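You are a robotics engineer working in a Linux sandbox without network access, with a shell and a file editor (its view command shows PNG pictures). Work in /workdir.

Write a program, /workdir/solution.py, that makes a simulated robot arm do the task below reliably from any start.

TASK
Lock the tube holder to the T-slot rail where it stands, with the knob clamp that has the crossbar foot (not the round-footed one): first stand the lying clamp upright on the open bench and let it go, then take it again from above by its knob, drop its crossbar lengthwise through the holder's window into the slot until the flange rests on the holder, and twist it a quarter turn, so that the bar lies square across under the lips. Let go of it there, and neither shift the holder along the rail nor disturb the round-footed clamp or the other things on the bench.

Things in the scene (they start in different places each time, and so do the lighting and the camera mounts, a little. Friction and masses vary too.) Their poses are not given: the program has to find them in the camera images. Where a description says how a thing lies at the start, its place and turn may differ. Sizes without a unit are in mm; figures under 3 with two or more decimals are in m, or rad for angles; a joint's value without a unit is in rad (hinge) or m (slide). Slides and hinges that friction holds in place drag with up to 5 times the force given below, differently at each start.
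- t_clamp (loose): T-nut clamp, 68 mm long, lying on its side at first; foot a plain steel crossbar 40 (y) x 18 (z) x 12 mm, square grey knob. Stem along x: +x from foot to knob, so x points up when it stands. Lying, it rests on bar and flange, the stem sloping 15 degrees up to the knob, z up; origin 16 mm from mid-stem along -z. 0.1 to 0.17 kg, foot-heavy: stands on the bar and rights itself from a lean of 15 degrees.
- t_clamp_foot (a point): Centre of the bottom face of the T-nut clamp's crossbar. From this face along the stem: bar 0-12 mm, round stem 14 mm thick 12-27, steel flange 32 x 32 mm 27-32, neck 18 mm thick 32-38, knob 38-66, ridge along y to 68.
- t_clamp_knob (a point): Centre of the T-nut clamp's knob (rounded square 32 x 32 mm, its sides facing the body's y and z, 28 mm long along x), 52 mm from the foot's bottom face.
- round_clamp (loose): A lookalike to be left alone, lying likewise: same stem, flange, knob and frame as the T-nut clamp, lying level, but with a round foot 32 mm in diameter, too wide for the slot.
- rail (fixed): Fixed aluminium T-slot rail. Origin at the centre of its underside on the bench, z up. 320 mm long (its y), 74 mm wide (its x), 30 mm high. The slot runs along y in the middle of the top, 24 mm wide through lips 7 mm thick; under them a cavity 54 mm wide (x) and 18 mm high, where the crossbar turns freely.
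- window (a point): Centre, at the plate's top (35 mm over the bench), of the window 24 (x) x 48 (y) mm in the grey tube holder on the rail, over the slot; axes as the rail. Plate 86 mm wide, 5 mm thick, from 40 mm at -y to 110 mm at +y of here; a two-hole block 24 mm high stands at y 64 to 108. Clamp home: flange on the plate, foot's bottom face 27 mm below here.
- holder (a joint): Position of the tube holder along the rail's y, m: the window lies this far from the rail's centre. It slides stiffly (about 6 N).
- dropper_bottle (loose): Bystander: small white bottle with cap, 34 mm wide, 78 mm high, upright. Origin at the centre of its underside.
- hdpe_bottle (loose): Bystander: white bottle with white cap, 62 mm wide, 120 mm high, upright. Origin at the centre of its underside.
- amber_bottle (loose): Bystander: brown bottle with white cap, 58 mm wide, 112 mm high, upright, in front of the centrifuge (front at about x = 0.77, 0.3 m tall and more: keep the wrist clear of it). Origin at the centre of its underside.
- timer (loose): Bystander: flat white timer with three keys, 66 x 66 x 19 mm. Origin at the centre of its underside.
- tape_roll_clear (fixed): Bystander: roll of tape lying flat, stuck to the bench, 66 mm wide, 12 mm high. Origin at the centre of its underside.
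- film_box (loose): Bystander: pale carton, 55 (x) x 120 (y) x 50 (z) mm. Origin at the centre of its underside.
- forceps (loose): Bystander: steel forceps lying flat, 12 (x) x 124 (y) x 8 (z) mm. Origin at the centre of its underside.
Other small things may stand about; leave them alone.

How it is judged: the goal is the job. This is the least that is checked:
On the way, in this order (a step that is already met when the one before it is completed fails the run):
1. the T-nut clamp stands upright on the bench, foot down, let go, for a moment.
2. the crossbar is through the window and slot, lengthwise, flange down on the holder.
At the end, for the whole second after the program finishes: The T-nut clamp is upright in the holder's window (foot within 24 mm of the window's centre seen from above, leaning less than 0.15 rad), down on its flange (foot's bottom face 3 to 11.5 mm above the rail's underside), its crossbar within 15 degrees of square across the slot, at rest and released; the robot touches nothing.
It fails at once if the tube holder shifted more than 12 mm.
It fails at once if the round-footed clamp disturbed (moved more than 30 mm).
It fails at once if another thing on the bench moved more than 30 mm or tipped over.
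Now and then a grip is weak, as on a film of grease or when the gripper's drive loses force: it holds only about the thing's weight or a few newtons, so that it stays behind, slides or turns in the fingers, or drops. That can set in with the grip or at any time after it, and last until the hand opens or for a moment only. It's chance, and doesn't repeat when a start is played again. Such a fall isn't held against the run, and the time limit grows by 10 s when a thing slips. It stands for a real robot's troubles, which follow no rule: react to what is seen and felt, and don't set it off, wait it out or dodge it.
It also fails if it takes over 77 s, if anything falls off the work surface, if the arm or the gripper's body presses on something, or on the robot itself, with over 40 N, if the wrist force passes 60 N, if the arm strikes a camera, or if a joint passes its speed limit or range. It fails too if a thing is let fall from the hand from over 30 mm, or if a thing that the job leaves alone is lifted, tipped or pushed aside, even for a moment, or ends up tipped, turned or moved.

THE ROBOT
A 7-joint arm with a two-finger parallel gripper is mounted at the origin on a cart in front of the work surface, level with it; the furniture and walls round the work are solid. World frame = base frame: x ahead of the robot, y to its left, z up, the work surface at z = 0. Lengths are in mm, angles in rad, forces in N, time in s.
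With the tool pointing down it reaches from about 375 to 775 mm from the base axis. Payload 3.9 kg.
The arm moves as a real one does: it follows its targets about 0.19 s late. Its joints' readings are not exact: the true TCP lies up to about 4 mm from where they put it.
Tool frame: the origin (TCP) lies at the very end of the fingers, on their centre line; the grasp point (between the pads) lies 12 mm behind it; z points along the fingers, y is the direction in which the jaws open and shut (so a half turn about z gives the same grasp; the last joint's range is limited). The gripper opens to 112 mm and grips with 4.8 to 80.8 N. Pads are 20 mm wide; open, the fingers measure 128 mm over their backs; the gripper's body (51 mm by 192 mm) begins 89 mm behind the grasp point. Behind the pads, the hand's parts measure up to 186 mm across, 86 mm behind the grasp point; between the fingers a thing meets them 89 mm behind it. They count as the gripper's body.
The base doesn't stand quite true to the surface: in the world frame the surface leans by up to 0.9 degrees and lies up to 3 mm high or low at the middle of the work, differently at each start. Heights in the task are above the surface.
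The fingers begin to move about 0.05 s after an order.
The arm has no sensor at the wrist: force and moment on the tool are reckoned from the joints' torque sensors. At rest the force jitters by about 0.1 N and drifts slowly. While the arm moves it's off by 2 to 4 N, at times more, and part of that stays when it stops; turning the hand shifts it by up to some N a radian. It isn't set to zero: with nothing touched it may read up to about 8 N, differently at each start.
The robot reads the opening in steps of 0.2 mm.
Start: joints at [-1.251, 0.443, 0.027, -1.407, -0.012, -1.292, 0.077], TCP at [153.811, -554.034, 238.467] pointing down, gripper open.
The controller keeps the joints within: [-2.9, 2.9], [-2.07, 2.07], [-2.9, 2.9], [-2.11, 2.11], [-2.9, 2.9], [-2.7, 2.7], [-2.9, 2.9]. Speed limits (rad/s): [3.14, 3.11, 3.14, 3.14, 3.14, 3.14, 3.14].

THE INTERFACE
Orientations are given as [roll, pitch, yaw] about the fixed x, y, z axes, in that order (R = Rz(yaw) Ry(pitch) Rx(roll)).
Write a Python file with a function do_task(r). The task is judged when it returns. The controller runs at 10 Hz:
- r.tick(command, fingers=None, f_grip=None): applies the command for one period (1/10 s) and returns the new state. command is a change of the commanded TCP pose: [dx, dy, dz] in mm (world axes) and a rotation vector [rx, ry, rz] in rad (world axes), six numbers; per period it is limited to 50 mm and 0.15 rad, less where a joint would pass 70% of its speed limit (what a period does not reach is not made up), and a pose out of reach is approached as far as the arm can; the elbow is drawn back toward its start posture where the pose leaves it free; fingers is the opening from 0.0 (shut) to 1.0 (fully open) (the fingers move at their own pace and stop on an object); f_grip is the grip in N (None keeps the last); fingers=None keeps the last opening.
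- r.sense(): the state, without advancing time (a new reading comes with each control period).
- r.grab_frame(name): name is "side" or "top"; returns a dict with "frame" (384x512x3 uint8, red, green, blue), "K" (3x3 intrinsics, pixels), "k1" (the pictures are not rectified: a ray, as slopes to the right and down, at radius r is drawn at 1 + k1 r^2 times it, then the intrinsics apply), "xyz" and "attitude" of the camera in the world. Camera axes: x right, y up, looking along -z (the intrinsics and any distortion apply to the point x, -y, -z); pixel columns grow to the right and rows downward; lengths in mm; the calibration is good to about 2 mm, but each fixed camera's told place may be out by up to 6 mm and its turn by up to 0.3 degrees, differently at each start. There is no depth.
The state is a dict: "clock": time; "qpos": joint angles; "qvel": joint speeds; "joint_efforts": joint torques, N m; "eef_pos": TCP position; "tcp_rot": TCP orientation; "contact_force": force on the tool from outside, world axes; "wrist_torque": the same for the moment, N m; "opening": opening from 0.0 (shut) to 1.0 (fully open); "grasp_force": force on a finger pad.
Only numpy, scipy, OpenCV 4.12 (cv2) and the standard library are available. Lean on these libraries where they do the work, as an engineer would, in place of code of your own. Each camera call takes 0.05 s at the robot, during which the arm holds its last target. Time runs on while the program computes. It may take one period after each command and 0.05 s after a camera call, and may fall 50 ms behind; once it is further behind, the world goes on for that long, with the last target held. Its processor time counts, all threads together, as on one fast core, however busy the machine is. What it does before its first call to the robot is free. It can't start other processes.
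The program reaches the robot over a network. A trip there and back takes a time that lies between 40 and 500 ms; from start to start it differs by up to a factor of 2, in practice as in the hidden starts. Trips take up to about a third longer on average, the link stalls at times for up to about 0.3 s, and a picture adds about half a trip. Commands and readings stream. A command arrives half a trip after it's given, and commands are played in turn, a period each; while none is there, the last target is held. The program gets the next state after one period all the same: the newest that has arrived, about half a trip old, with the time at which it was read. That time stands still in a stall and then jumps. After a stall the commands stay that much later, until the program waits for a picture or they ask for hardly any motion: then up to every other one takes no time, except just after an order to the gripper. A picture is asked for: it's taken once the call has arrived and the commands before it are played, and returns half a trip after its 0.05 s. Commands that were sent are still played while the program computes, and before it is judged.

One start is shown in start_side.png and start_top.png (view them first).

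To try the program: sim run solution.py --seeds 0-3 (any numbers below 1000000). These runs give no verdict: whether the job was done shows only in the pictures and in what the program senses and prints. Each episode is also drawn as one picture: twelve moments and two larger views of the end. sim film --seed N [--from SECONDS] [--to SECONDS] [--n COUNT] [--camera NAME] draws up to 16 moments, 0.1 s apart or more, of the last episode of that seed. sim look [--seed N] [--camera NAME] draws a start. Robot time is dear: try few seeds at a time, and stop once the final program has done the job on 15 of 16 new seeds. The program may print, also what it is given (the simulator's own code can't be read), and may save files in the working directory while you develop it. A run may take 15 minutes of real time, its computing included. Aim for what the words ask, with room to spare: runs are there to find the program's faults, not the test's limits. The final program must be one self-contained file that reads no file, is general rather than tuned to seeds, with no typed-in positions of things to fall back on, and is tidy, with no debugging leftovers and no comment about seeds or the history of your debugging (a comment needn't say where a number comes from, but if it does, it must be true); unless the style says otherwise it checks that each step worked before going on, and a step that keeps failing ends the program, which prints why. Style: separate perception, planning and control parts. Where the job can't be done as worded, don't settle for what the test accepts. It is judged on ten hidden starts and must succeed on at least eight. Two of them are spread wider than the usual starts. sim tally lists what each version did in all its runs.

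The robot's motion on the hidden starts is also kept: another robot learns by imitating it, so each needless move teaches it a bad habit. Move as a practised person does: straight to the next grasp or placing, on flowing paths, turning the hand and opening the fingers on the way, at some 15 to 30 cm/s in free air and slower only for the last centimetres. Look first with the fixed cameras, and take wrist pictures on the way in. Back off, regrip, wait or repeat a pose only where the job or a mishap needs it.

View /workdir/start_side.png

View /workdir/start_top.png

```bash
cd /workdir; ls -la; sim --help; sim run --help; sim look --help; sim film --help; nproc; python3 -V
```

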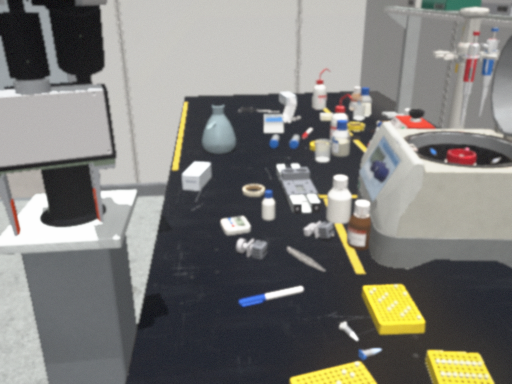

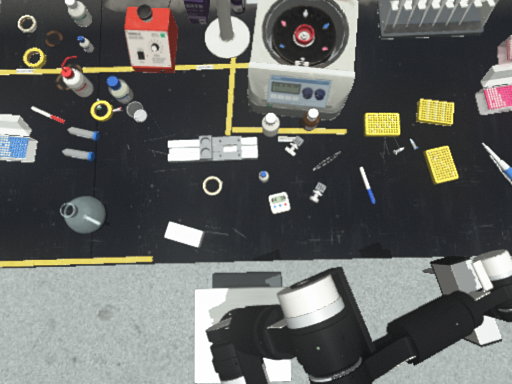

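```text
total 600
drwxr-xr-x  3 agent agent   4096 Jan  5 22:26 .
drwxr-xr-x 23 root  root    4096 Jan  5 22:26 ..
drwxr-xr-x  2 agent agent   4096 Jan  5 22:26 pics
-rw-r--r--  1 agent agent 293674 Jan  1  1970 start_side.png
-rw-r--r--  1 agent agent 303411 Jan  1  1970 start_top.png
usage: sim [-h] {run,look,film,tally} ...

positional arguments:
  {run,look,film,tally}

options:
  -h, --help            show this help message and exit
usage: sim run [-h] [--seeds SEEDS] [--film] program

positional arguments:
  program

options:
  -h, --help     show this help message and exit
  --seeds SEEDS
  --film
usage: sim look [-h] [--seed SEED] [--camera CAMERA]

options:
  -h, --help       show this help message and exit
  --seed SEED
  --camera CAMERA
usage: sim film [-h] [--seed SEED] [--from START] [--to STOP] [--n N]
                [--camera CAMERA]

options:
  -h, --help       show this help message and exit
  --seed SEED
  --from START
  --to STOP
  --n N
  --camera CAMERA
4
Python 3.13.15
```

```bash
cd /workdir; mkdir -p data dev; cat > dev/cap.py <<'E'
import pickle, time, os, numpy as np
def do_task(r):
    s=r.sense(); print(s)
    out={'s':s,'top':[], 'side':[]}
    for i in range(3):
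      for n in ('top','side'):
        f=r.grab_frame(n); out[n].append(f)
        if i==0: print({k:v for k,v in f.items() if k!='frame'})
        print(r.sense()['clock'])
    k=len(os.listdir('/workdir/data'))
    pickle.dump(out,open('/workdir/data/c%.3f.pkl'%out['top'][0]['xyz'][0],'wb'))
E
sim run dev/cap.py --seeds 0-1; ls data pics; sim look --seed 2; sim look --seed 3 --camera top; ls pics; sim tally
```

```text
seed 0: ran (2.02 s)
  peaks (forces smoothed over 0.04 s; joint_speed as a share of its limit): {'wrist_N': 0.02, 'joint_speed': 0.0}
  printed:
    {'clock': 0.0, 'qpos': array([-1.25111494,  0.44350796,  0.02752085, -1.40802065, -0.01209944,
           -1.29165239,  0.07703575]), 'qvel': array([-3.33032260e-03, -1.28616830e-03, -2.60114265e-03,  3.17163820e-05,
            1.44888637e-03,  5.24096044e-03,  5.87459258e-04]), 'joint_efforts': array([ -1.45965412, -42.0867715 ,  -2.69630627,  14.30576282,
            -1.39218755,   0.29777796,   0.09273129]), 'eef_pos': array([ 153.7773815 , -553.66277238,  237.84054287]), 'tcp_rot': array([-3.14152063e+00,  1.43127599e-03, -1.29994062e+00]), 'contact_force': array([ 1.84273916,  1.50369579, -2.38868166]), 'wrist_torque': array([ 0.2559896 , -0.2013523 ,  0.07000508]), 'grasp_force': 0.0, 'opening': 1.0000089206066012}
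    {'K': array([[387.31495355,   0.        , 251.85049978],
           [  0.        , 387.31495355, 184.89502686],
           [  0.        ,   0.        ,   1.        ]]), 'k1': 0.027207168855196293, 'xyz': array([ 261.97273569,  -40.24741769, 1364.5364329 ]), 'attitude': array([ 0.19657829,  0.00589889, -1.56822581])}
    0.0917
    {'K': array([[485.06777486,   0.        , 256.81763288],
           [  0.        , 485.06777486, 189.01124701],
           [  0.        ,   0.        ,   1.        ]]), 'k1': 0.05795451678818063, 'xyz': array([  374.10796638, -1261.85492504,   550.58926573]), 'attitude': array([ 1.18553089,  0.02287757, -0.11669133])}
    0.2083
    0.35
    0.4667
    0.5833
    0.7
seed 1: ran (1.98 s)
  peaks (forces smoothed over 0.04 s; joint_speed as a share of its limit): {'wrist_N': 0.15, 'joint_speed': 0.0}
  printed:
    {'clock': 0.0, 'qpos': array([-1.25110982,  0.44353233,  0.02747769, -1.40803541, -0.0120987 ,
           -1.29158872,  0.07699046]), 'qvel': array([-0.0027254 , -0.00015135,  0.00347587,  0.0021185 ,  0.00173198,
            0.00389669,  0.00162138]), 'joint_efforts': array([ 1.02516959e+00, -4.16860443e+01, -9.98685881e-01,  1.74103205e+01,
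           -4.80589686e-01, -3.73711936e-01, -1.42445695e-03]), 'eef_pos': array([ 153.7623554 , -553.67903771,  237.82294376]), 'tcp_rot': array([-3.14153573e+00,  1.40599620e-03, -1.29992925e+00]), 'contact_force': array([-0.3391367 , -2.88661806, -0.65515998]), 'wrist_torque': array([-0.0166298 , -0.00065138, -0.01786068]), 'grasp_force': 0.0, 'opening': 1.0000089206066012}
    {'K': array([[387.31495355,   0.        , 251.85049978],
           [  0.        , 387.31495355, 184.89502686],
           [  0.        ,   0.        ,   1.        ]]), 'k1': 0.027207168855196293, 'xyz': array([ 278.26914831,  -38.43029504, 1360.07812399]), 'attitude': array([ 0.16034387, -0.00439274, -1.58978655])}
    0.0833
    {'K': array([[485.06777486,   0.        , 256.81763288],
           [  0.        , 485.06777486, 189.01124701],
           [  0.        ,   0.        ,   1.        ]]), 'k1': 0.05795451678818063, 'xyz': array([  398.78707466, -1251.74503211,   583.50745782]), 'attitude': array([ 1.14152017,  0.02285322, -0.10046397])}
    0.2167
    0.3167
    0.4417
    0.55
    0.6667
2 run
data:
c261.973.pkl
c278.269.pkl

pics:
picture: /workdir/pics/look_1.png
picture: /workdir/pics/look_2.png
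look_1.png
look_2.png
version 1, dev/cap.py: 2 runs, on seeds 0-1; peak wrist force 0 N, highest fall 0 mm, largest shift of a thing to be left alone 0 mm
The program as it stands hasn't run.
```

```bash
cd /workdir; cat > dev/v.py <<'E'
import pickle,glob,cv2,numpy as np
for i,f in enumerate(sorted(glob.glob('data/c*.pkl'))):
    d=pickle.load(open(f,'rb'))
    t=d['top'][0]['frame']; s=d['side'][0]['frame']
    print(np.std(t.astype(float)-d['top'][1]['frame'])/1.414)
    a=cv2.resize(t[100:260,140:380],None,fx=6,fy=6,interpolation=cv2.INTER_CUBIC)
    b=cv2.resize(s[140:300,160:400],None,fx=6,fy=6,interpolation=cv2.INTER_CUBIC)
    cv2.imwrite(f'pics/t{i}.png',a[...,::-1]);cv2.imwrite(f'pics/s{i}.png',b[...,::-1])
E
python3 dev/v.py
```

View /workdir/pics/t0.png

View /workdir/pics/s0.png

View /workdir/pics/look_1.png

View /workdir/pics/look_2.png

```text
1.1414130544079273
1.1886363333119132
```

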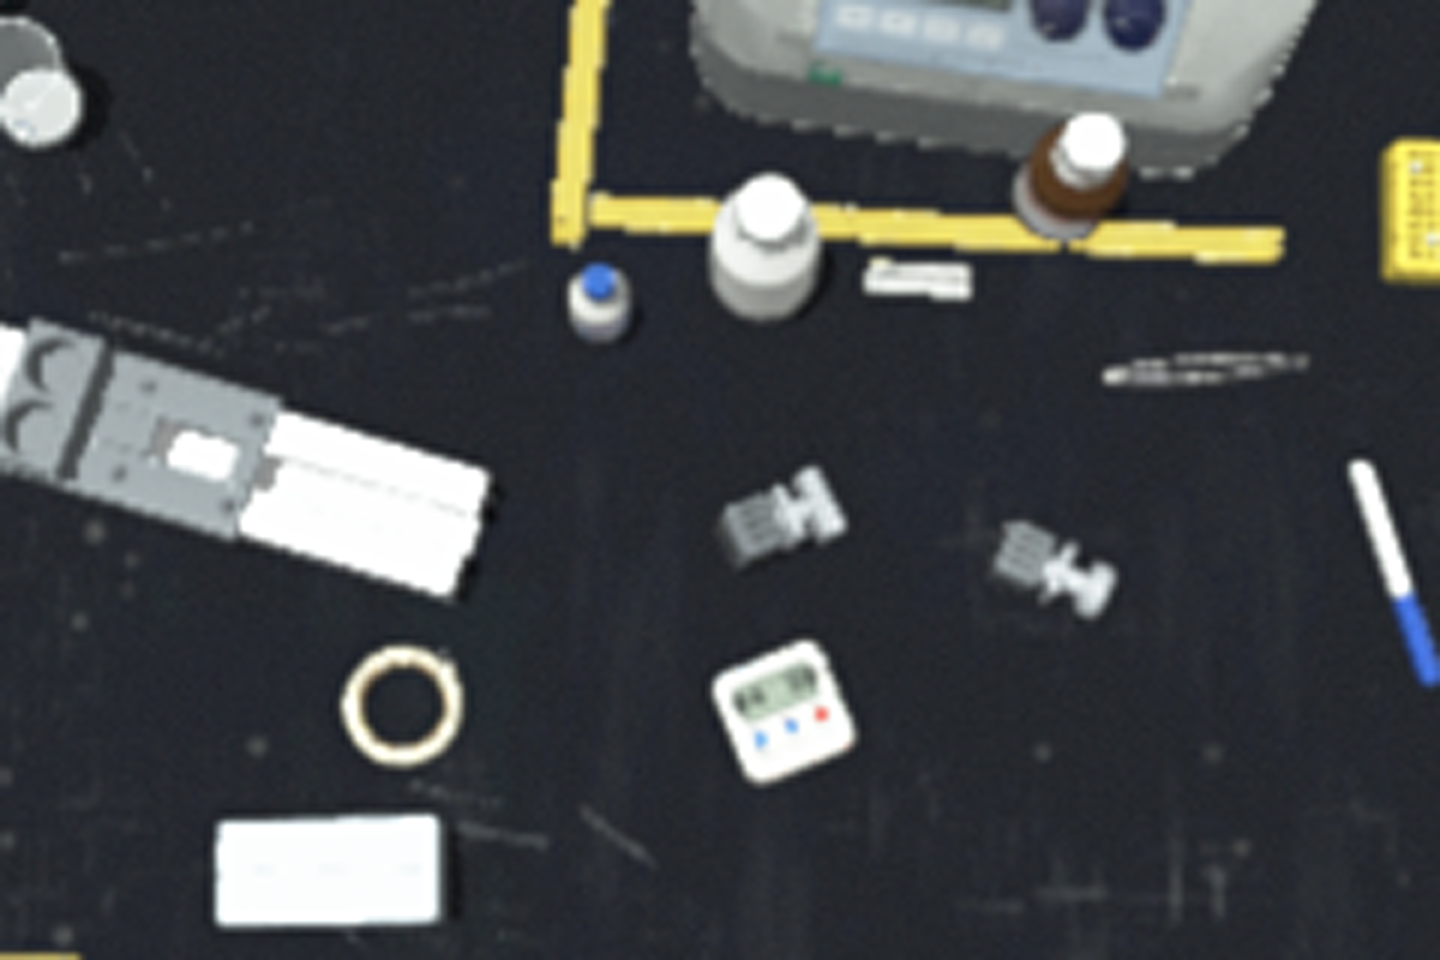

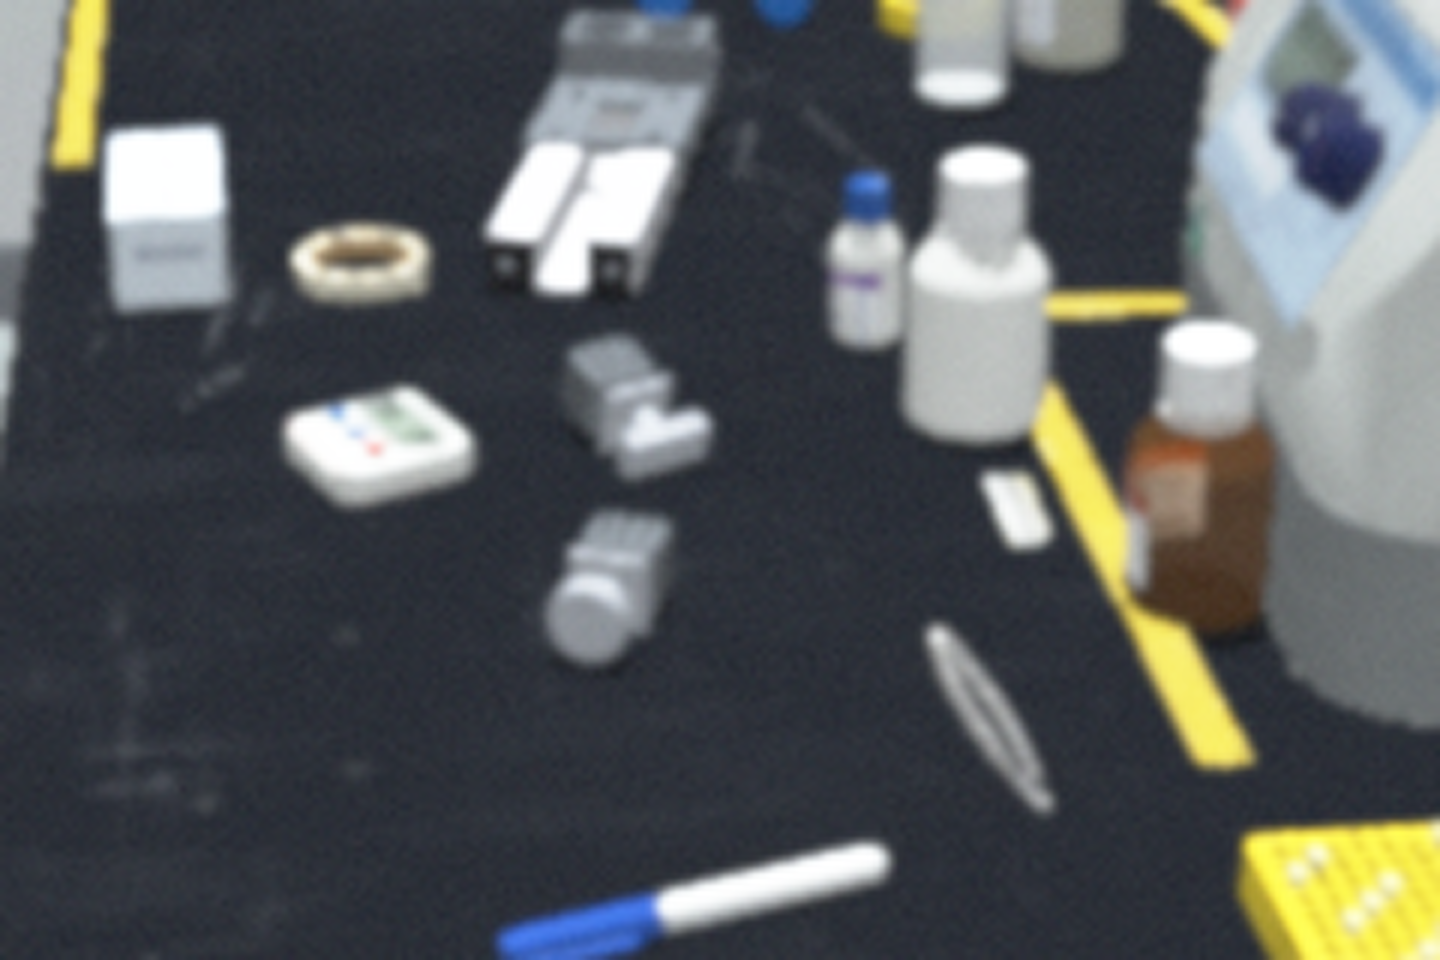

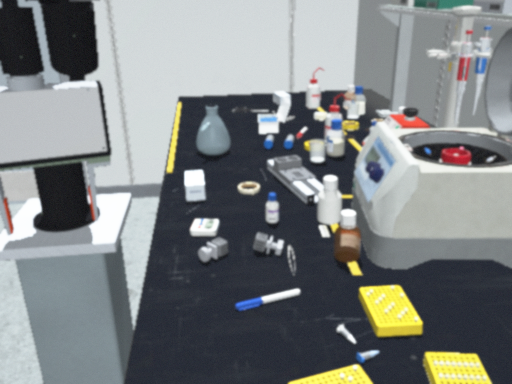

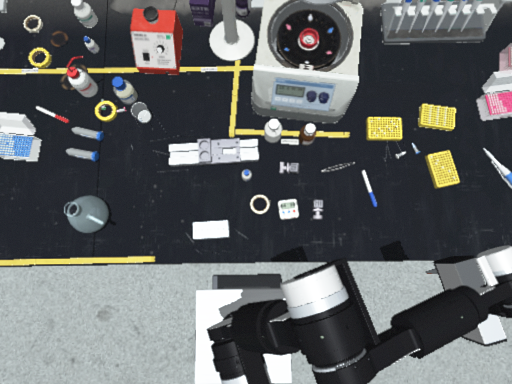

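```bash
cd /workdir; cat > dev/kin.py <<'E'
import pickle, numpy as np
from scipy.spatial.transform import Rotation as Ro
def do_task(r):
    log=[];pics=[]
    s=r.sense(); P=[s['eef_pos'].copy(), Ro.from_euler('xyz',s['tcp_rot'])]
    def go(p,yaw,tilt=0,roll=0,n=15,f=None,pic=True):
        R=Ro.from_euler('z',yaw)*Ro.from_euler('y',tilt)*Ro.from_euler('x',np.pi+roll)
        dp=np.array(p)-P[0]; dr=(R*P[1].inv()).as_rotvec()
        u=np.linspace(0,1,n+1); u=np.diff(u*u*(3-2*u))
        for k in list(u)+[0]*4:
            c=np.r_[dp,dr]*k
            s=r.tick(c,fingers=f); log.append((c,s))
        P[0]=np.array(p,float);P[1]=R
        if pic:
            a=r.grab_frame('top');b=r.grab_frame('side'); s=r.sense(); pics.append((a,b,s))
            print(p,s['eef_pos'].round(1),s['qpos'].round(2),s['contact_force'].round(1),s['clock'])
    go([350,-620,300],-np.pi/2,n=12)
    go([350,-620,300],-np.pi/2,f=0.29,n=5)
    go([350,-620,300],0,f=0.29)
    go([350,-620,300],-0.8,f=0.6,n=10)
    go([350,-620,300],-np.pi/2,tilt=-0.9,f=0.6)
    go([500,-250,200],-np.pi/2,tilt=0.6,f=0.6,n=22)
    go([520,-100,200],-np.pi/2,tilt=-0.6,roll=0.3,f=0.6,n=20)
    go([520,0,180],-np.pi/2,tilt=0.7,f=0.29,n=20)
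    go([580,100,180],0,f=0.29,n=20)
    go([580,200,180],-np.pi/2,f=0.29,n=18)
    pickle.dump((log,pics),open('/workdir/data/kin.pkl','wb'))
E
sim run dev/kin.py --seeds 0 --film; ls pics
```

```text
seed 0: ran (23.44 s)
  peaks (forces smoothed over 0.04 s; joint_speed as a share of its limit): {'wrist_N': 1.09, 'joint_speed': 0.59}
  printed:
    [350, -620, 300] [ 349.8 -620.4  301.2] [-1.06  0.75  0.15 -0.72 -0.1  -1.68  0.61] [ 3.5  2.3 -3.8] 1.8417
    [350, -620, 300] [ 351.4 -620.4  300.6] [-1.06  0.75  0.16 -0.72 -0.11 -1.68  0.62] [ 4.   2.5 -4.4] 2.975
    [350, -620, 300] [ 348.4 -620.6  299.5] [-1.14  0.72  0.35 -0.77 -0.23 -1.68 -0.88] [-6.7 -1.8 -3.4] 5.1083
    [350, -620, 300] [ 349.9 -620.   301.1] [-1.07  0.74  0.18 -0.73 -0.12 -1.68 -0.14] [-1.7  2.7 -3. ] 6.7333
    [350, -620, 300] [ 349.8 -620.7  301.2] [-0.19  0.61 -0.79 -1.73 -0.63 -0.36  1.38] [ 2.6 -1.3 -7. ] 8.875
    [500, -250, 200] [ 501.4 -250.   201.6] [-0.78  0.69  0.18 -1.19  0.37 -1.63  0.92] [ 2.   0.5 -0.5] 11.7417
    [520, -100, 200] [ 519.9 -100.5  200.6] [ 0.45  0.32 -0.22 -2.04 -0.85 -0.8   2.35] [ 1.6  1.4 -4.9] 14.3667
    [520, 0, 180] [ 5.202e+02 -1.000e-01  1.811e+02] [-0.48  0.53  0.18 -1.58  0.59 -1.33  1.04] [ 3.2  0.3 -0.6] 17.0
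    [580, 100, 180] [578.4  98.3 180. ] [ 0.06  0.47  0.26 -1.51 -0.13 -1.17  0.36] [-4.9  0.1 -2.5] 19.6833
    [580, 200, 180] [580.3 202.3 181.6] [ 0.43  0.58 -0.06 -1.35  0.03 -1.21  1.96] [ 2.6  2.2 -3.4] 22.125
seed 0 drawn, picture: /workdir/pics/film_3_0.png
1 run
film_3_0.png
look_1.png
look_2.png
s0.png
s1.png
t0.png
t1.png
```

```bash
cd /workdir; cat > dev/v2.py <<'E'
import pickle,cv2,numpy as np
log,pics=pickle.load(open('data/kin.pkl','rb'))
S=[p[1]['frame'] for p in pics];T=[p[0]['frame'] for p in pics]
cv2.imwrite('pics/a.png',np.vstack([np.hstack(S[i:i+3]) for i in (0,3,6)])[...,::-1])
cv2.imwrite('pics/b.png',np.vstack([np.hstack(T[i:i+3]) for i in (1,4,7)])[...,::-1])
E
python3 dev/v2.py
```

View /workdir/pics/a.png

View /workdir/pics/b.png

View /workdir/pics/film_3_0.png

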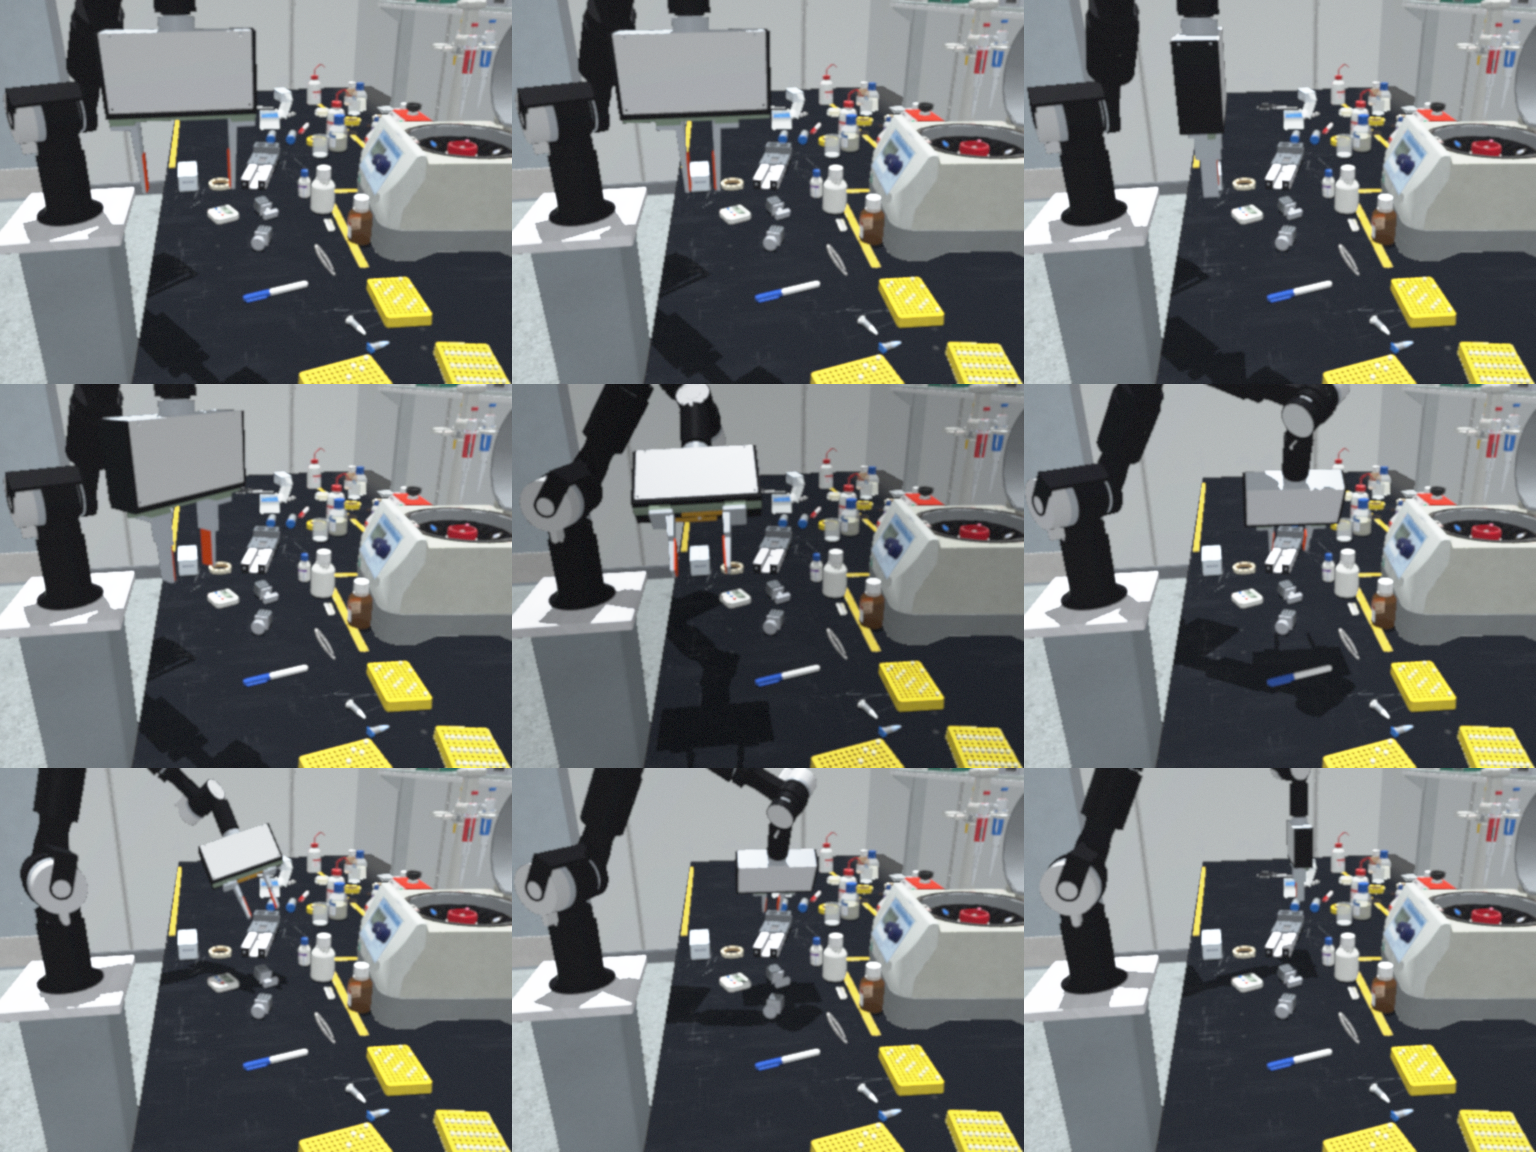

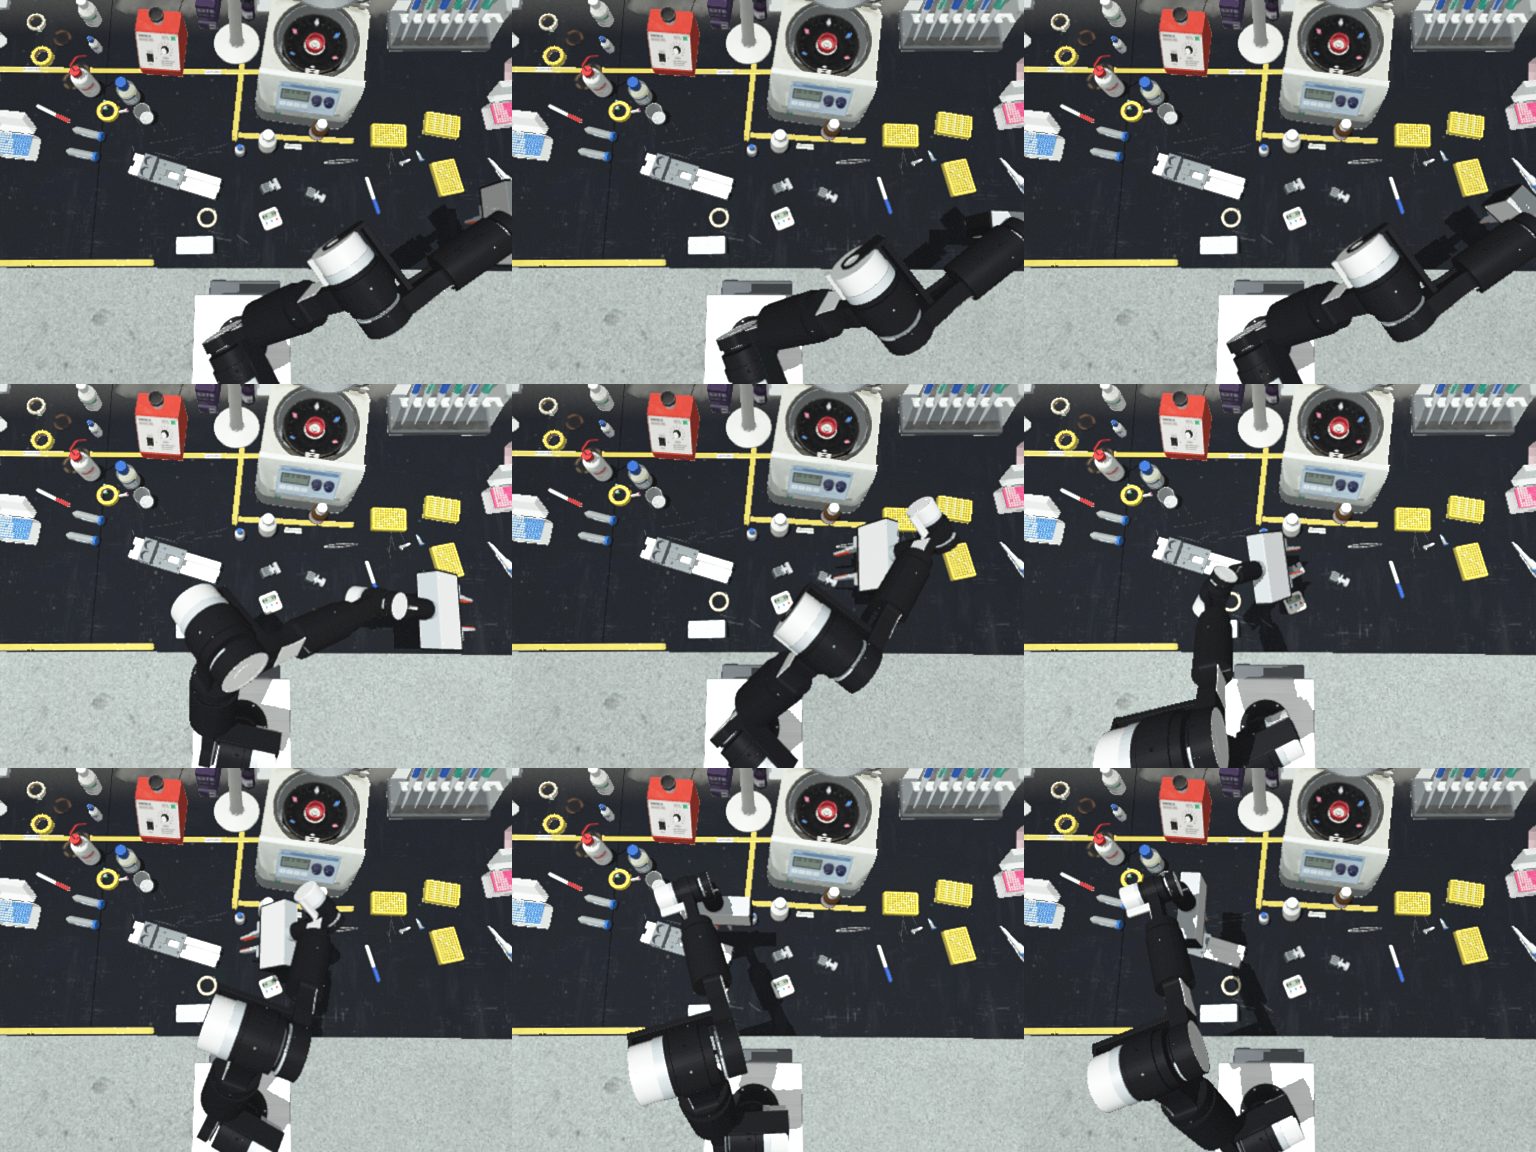

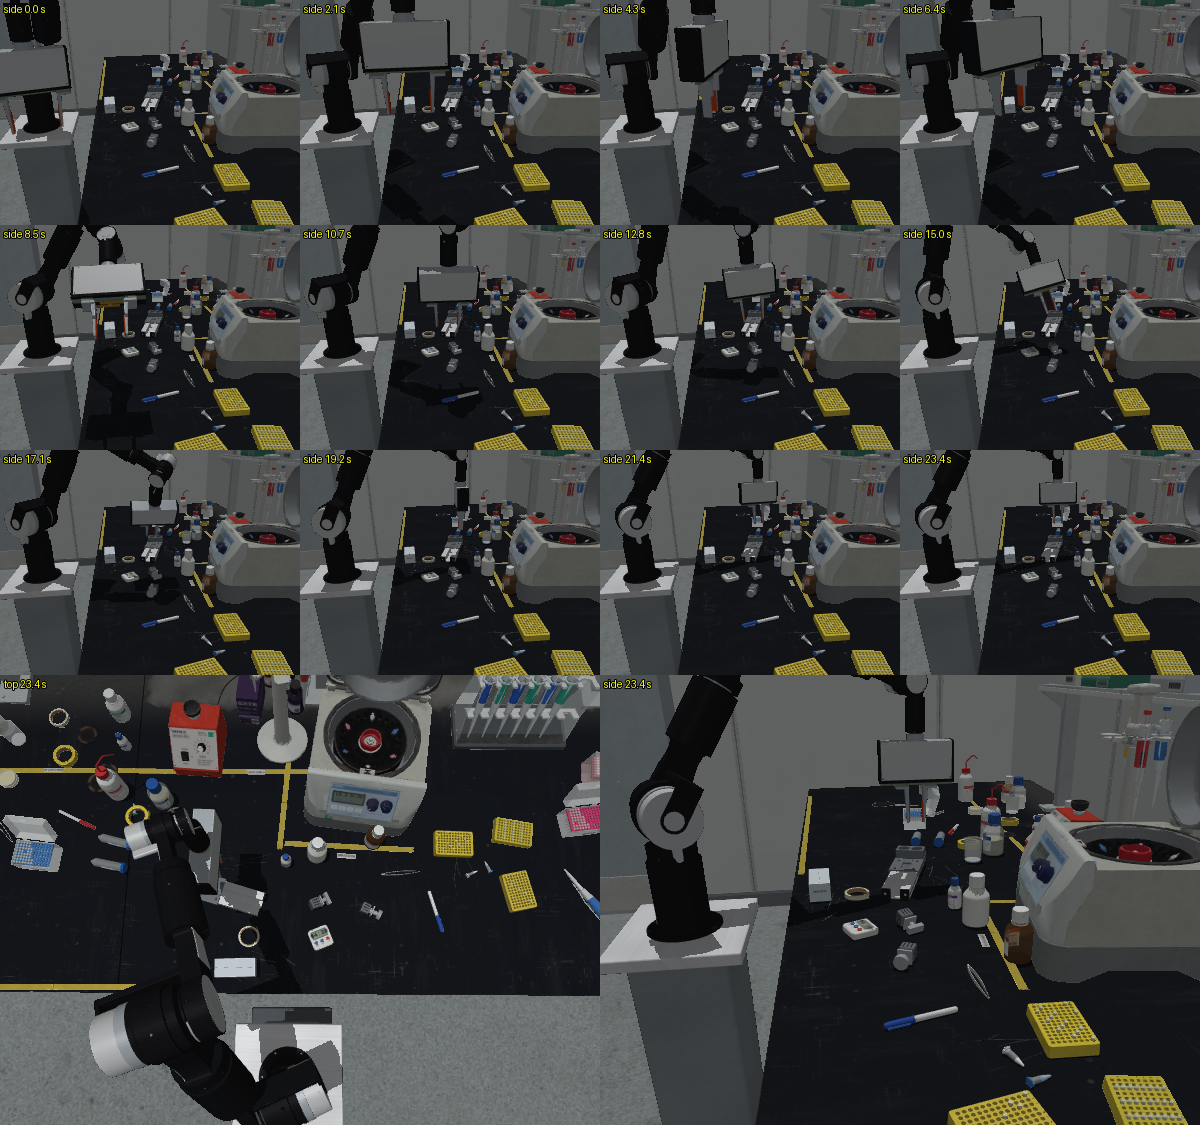

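```bash
cd /workdir; cat > dev/fk.py <<'E'
import pickle,numpy as np
from scipy.spatial.transform import Rotation as Ro
from scipy.optimize import least_squares
np.set_printoptions(suppress=True,linewidth=200,precision=3)
log,pics=pickle.load(open('data/kin.pkl','rb'))
Q=np.array([s['qpos'] for c,s in log]);P=np.array([s['eef_pos'] for c,s in log]);R=Ro.from_euler('xyz',[s['tcp_rot'] for c,s in log])
import itertools
def fk(x,sg):
    Rr=Ro.identity(len(Q));p=np.zeros((len(Q),3))
    for i,a in enumerate('zyzyzyz'):
        p=p+Rr.apply(x[3*i:3*i+3]); Rr=Rr*Ro.from_euler(a,(sg[i]*Q[:,i])[:,None])
    p=p+Rr.apply(x[21:24]); Rr=Rr*Ro.from_rotvec(x[24:27])
    return p,Rr
best=[]
for s3,s5,s7 in itertools.product((1,-1),repeat=3):
    sg=[1,1,s3,-1,s5,-1,s7]
    p,Rr=fk(np.zeros(27),sg); d=Rr.inv()*R; m=d.mean(); e=(d*m.inv()).magnitude().max(); best.append((e,sg,m.as_rotvec()))
e,sg,rv=min(best,key=lambda t:t[0]);print(e,sg,rv)
f=lambda x:np.r_[(fk(np.r_[x,rv],sg)[0]-P).ravel(),x*1e-4]
o=least_squares(f,np.zeros(24));print(o.x.reshape(-1,3),np.abs(o.fun).max())
C=np.cumsum([c[:3] for c,s in log],0)+[153.811, -554.034, 238.467]
for i in list(range(0,30))+list(range(len(log)-50,len(log))):
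    s=log[i][1];print(s['clock'],C[i].round(1),(P[i]-C[i]).round(1),s['contact_force'].round(1),round(s['opening']*112,1))
E
python3 dev/fk.py; sim run dev/cap.py --seeds 2-17 | grep -E "^seed|^    [0-9]" | tr '\n' ' '
```

```text
1.0588113678116313e-15 [1, 1, 1, -1, 1, -1, 1] [0.    0.    3.142]
[[  0.      0.    138.315]
 [  0.     38.2   138.315]
 [ -0.     38.2   232.81 ]
 [  0.    -34.355 232.81 ]
 [ -0.    -34.355 193.45 ]
 [  0.    -23.15  193.45 ]
 [ -0.    -23.15  175.705]
 [ -0.     -0.    175.705]] 0.02328100025476681
0.0833 [ 157.7 -555.3  239.7] [-3.9  1.7 -1.9] [ 1.8  1.4 -2.4] 112.0
0.175 [ 168.3 -558.9  243.1] [-14.6   5.3  -5.2] [ 1.6  1.7 -2.4] 112.0
0.2667 [ 184.5 -564.4  248.2] [-29.2   9.2  -7.8] [ 0.7  0.9 -3.2] 112.0
0.375 [ 204.7 -571.2  254.6] [-40.7  12.3  -8.8] [ 0.1  1.6 -2.7] 112.0
0.475 [ 227.6 -579.   261.8] [-51.2  16.  -12.8] [ 0.9  1.7 -5.6] 112.0
0.575 [ 251.9 -587.2  269.5] [-60.7  19.1 -15.6] [ 0.9  3.1 -5.5] 112.0
0.6833 [ 276.2 -595.4  277.2] [-63.8  19.8 -16.3] [-0.   2.9 -4.3] 112.0
0.7833 [ 299.2 -603.2  284.5] [-64.   19.7 -16.3] [ 0.6  3.7 -2.7] 112.0
0.875 [ 319.4 -610.   290.9] [-62.3  19.1 -15.8] [ 1.7  1.9 -2.5] 112.0
0.9833 [ 335.5 -615.5  296. ] [-53.1  16.  -12.9] [ 3.5  2.3 -3.2] 112.0
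1.0833 [ 346.2 -619.1  299.4] [-42.1  12.5  -9.7] [ 2.1  0.9 -3.2] 112.0
1.1833 [ 350.  -620.4  300.6] [-27.5   7.9  -5.5] [ 3.2  2.2 -2.9] 112.0
1.275 [ 350.  -620.4  300.6] [-14.7   3.8  -2. ] [ 3.6  0.5 -1. ] 112.0
1.3833 [ 350.  -620.4  300.6] [-5.6  1.2  0.1] [ 3.   1.9 -3.8] 112.0
1.475 [ 350.  -620.4  300.6] [-2.6  0.3  0.9] [ 3.   2.1 -3.5] 112.0
1.5833 [ 350.  -620.4  300.6] [-1.5 -0.   1.2] [ 2.9  2.2 -3.1] 112.0
1.9417 [ 350.  -620.4  300.6] [-0.1  0.   0.3] [ 4.   2.5 -4. ] 111.8
2.0417 [ 350.  -620.4  300.6] [-0.   0.   0.2] [ 3.9  2.8 -4.3] 103.2
2.1333 [ 350.  -620.4  300.6] [0.2 0.1 0.1] [ 3.8  2.8 -4.7] 92.3
2.2417 [ 350.  -620.4  300.6] [0.6 0.2 0.1] [ 3.4  2.9 -4.6] 78.9
2.3333 [ 350.  -620.4  300.6] [0.9 0.3 0.1] [ 3.3  3.1 -4.6] 67.5
2.4417 [ 350.  -620.4  300.6] [1.3 0.4 0. ] [ 3.   2.9 -4.8] 54.0
2.5417 [ 350.  -620.4  300.6] [1.6 0.5 0. ] [ 3.1  2.6 -4.9] 41.4
2.6417 [ 350.  -620.4  300.6] [1.9 0.5 0. ] [ 3.7  2.5 -4.7] 33.6
2.7417 [ 350.  -620.4  300.6] [ 2.2  0.6 -0. ] [ 3.3  2.3 -4.9] 32.7
3.075 [ 350.  -620.4  300.6] [ 0.8 -0.4 -0.1] [ 5.   2.3 -4.6] 32.4
3.175 [ 350.  -620.4  300.6] [ 0.3 -0.2 -0.7] [ 4.5  2.  -4.6] 32.4
3.2667 [ 350.  -620.4  300.6] [ 0.1 -0.2 -1.3] [ 3.9  1.7 -2.9] 32.4
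3.3667 [ 350.  -620.4  300.6] [-0.  -0.1 -2.4] [ 1.9  0.4 -3.1] 32.4
3.4667 [ 350.  -620.4  300.6] [-0.  -0.  -3.8] [-0.1  3.2 -2.1] 32.4
16.4 [520.   -0.4 180.6] [-2.  -3.6 -1.1] [ 1.3 -0.1 -0.2] 32.4
16.5583 [520.   -0.4 180.6] [-0.9 -0.9 -0.9] [ 3.9  0.7 -0.4] 32.4
16.6667 [520.   -0.4 180.6] [-0.5 -0.4 -0.4] [ 3.   1.3 -0.5] 32.4
16.7583 [520.   -0.4 180.6] [-0.3 -0.1  0. ] [ 2.7  1.5 -0.8] 32.4
17.1 [520.5   0.4 180.6] [-0.3 -0.5  0.4] [ 3.3  0.6 -0.4] 32.4
17.2 [521.7   2.4 180.6] [-1.4 -2.1  0.4] [ 3.   0.3 -0.7] 32.4
17.3 [523.7   5.7 180.6] [-2.7 -5.4  0.5] [ 3.   0.3 -0.6] 32.4
17.4 [526.3  10.  180.6] [ -4.2 -10.6   0.1] [ 2.2 -1.6 -0.5] 32.4
17.5 [529.4  15.3 180.6] [ -5.9 -12.9   0. ] [ 1.3 -2.7 -1.2] 32.4
17.5917 [533.   21.2 180.6] [ -7.4 -14.2  -0. ] [ 0.1  0.7 -2.1] 32.4
17.7 [536.9  27.8 180.6] [ -8.3 -15.   -0.1] [0.4 2.2 0.1] 32.4
17.8 [541.2  34.8 180.6] [ -9.2 -16.3  -0.2] [0.1 2.1 0.7] 32.4
17.8917 [545.5  42.2 180.6] [-10.2 -17.8  -0.5] [ 1.8  1.8 -1.4] 32.4
17.9917 [550.   49.6 180.6] [-11.1 -18.4  -1.1] [0.1 1.8 1.5] 32.4
18.0917 [554.5  57.1 180.6] [-12.8 -18.6  -2.2] [-1.1  1.2  0.7] 32.4
18.2 [558.9  64.4 180.6] [-13.6 -17.9  -4.3] [-3.3 -0.1 -2. ] 32.4
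18.3 [563.1  71.5 180.6] [-13.5 -17.6  -5.4] [-0.6 -0.  -0.7] 32.4
18.375 [567.1  78.  180.6] [-14.  -18.7  -5.5] [-3.5  1.1 -0.5] 32.4
18.5 [570.7  84.  180.6] [ -9.9 -15.8  -4.2] [-4.2  0.5 -0.5] 32.4
18.6 [573.8  89.2 180.6] [ -8.7 -14.3  -3. ] [-4.1  0.2 -2.5] 32.4
18.7 [576.4  93.6 180.6] [ -8.3 -15.   -3.1] [-5.1 -0.8 -3.1] 32.4
18.8 [578.4  96.8 180.6] [ -7.2 -13.2  -3.3] [-5.3 -0.2 -2.4] 32.4
18.8917 [579.6  98.9 180.6] [-5.8 -9.3 -3.3] [-3.  -2.6 -2.2] 32.4
19.0 [580.   99.6 180.6] [-3.6 -3.  -3.1] [-5.7 -1.5 -3.2] 32.4
19.0917 [580.   99.6 180.6] [-2.1 -0.7 -2.7] [-4.2 -1.7 -3.1] 32.4
19.2 [580.   99.6 180.6] [-0.9  0.1 -1.5] [-6.   0.  -3.4] 32.4
19.3 [580.   99.6 180.6] [-0.4  0.3 -0.6] [-6.  -0.3 -3.9] 32.4
19.4 [580.   99.6 180.6] [-0.1 -0.3 -0.3] [-6.5 -1.3 -4.5] 32.4
19.7917 [580.  100.5 180.6] [-1.3 -1.7 -0.1] [-5.2 -0.3 -2.5] 32.4
19.8917 [580.  103.1 180.6] [-0.7 -3.6  0.6] [-5.3 -0.4 -2.9] 32.4
19.9917 [580.  107.  180.6] [-0.1 -6.7  1.7] [-5.  -0.6 -2. ] 32.4
20.0917 [580.  112.2 180.6] [ 0.4 -9.7  3. ] [-4.9  0.8 -3. ] 32.4
20.1917 [580.  118.5 180.6] [  0.7 -12.4   3.3] [-5.  -0.9 -3. ] 32.4
20.2917 [580.  125.6 180.6] [  1.  -14.5   3.3] [-5.2 -1.3 -3.7] 32.4
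20.3917 [580.  133.2 180.6] [  1.6 -16.2   3.3] [-3.9 -0.7 -2.3] 32.4
20.4917 [580.  141.3 180.6] [  2.2 -17.3   3.3] [-3.2 -0.1 -4.1] 32.4
20.5917 [580.  149.6 180.6] [  2.6 -18.1   3.3] [-3.1  1.8 -3.6] 32.4
20.6917 [580.  157.9 180.6] [  2.5 -18.5   3.3] [-2.9  1.2 -3.6] 32.4
20.7917 [580.  166.  180.6] [  2.5 -18.4   3.3] [-2.2  1.7 -2.2] 32.4
20.8917 [580.  173.7 180.6] [  2.5 -17.8   3.3] [-2.4  1.6 -4. ] 32.4
20.9917 [580.  180.8 180.6] [  2.5 -16.8   3.3] [-0.6  1.1 -1.9] 32.4
21.0917 [580.  187.  180.6] [  2.5 -15.3   3.3] [ 0.6  1.1 -3.3] 32.4
21.1917 [580.  192.2 180.6] [  2.5 -13.2   3.3] [ 0.8  2.3 -2. ] 32.4
21.2917 [580.  196.2 180.6] [  2.5 -10.7   3.3] [ 0.5  3.5 -4. ] 32.4
21.3917 [580.  198.7 180.6] [ 2.4 -7.7  3.3] [ 2.1  1.1 -2. ] 32.4
21.4917 [580.  199.6 180.6] [ 2.4 -4.3  3.3] [ 1.7  2.8 -4.3] 32.4
21.5833 [580.  199.6 180.6] [ 2.4 -1.5  3.2] [ 3.2  1.6 -4.5] 32.4
21.6917 [580.  199.6 180.6] [ 2.1 -0.   3.1] [ 2.8  1.9 -4.5] 32.4
21.7833 [580.  199.6 180.6] [ 1.4 -0.3  2.5] [ 3.8  2.6 -4.1] 32.4
21.8917 [580.  199.6 180.6] [0.6 0.1 1.7] [ 3.8  1.3 -3.4] 32.4
seed 2: ran (2.11 s)     0.2083     0.325     0.45     0.55     0.6667     0.7833 seed 3: ran (2.07 s)     0.1     0.225     0.3583     0.4917     0.6167     0.75 seed 4: ran (1.99 s)     0.1083     0.2083     0.325     0.4417     0.5667     0.675 seed 5: ran (2.17 s)     0.1     0.375     0.4917     0.6083     0.7333     0.85 seed 6: ran (2.04 s)     0.0917     0.2667     0.3833     0.4917     0.6083     0.7167 seed 7: ran (1.99 s)     0.0833     0.2167     0.325     0.4333     0.5583     0.675 seed 8: ran (2.05 s)     0.1167     0.2333     0.3583     0.4833     0.6083     0.725 seed 9: ran (1.97 s)     0.1     0.2     0.325     0.4417     0.55     0.6583 seed 10: ran (1.99 s)     0.0833     0.2     0.325     0.4417     0.5583     0.675 seed 11: ran (1.99 s)     0.1     0.2167     0.325     0.4417     0.55     0.6667 seed 12: ran (2.02 s)     0.1     0.225     0.3417     0.4583     0.575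     0.7 seed 13: ran (2.04 s)     0.0833     0.225     0.35     0.4667     0.6     0.7167 seed 14: ran (1.99 s)     0.1     0.2083     0.3333     0.4333     0.5583     0.675 seed 15: ran (1.99 s)     0.1     0.2167     0.325     0.4417     0.5667     0.675 seed 16: ran (1.99 s)     0.1     0.2167     0.3333     0.4417     0.5583     0.675 seed 17: ran (1.99 s)     0.1     0.2083     0.3167     0.4333     0.55     0.6667
```

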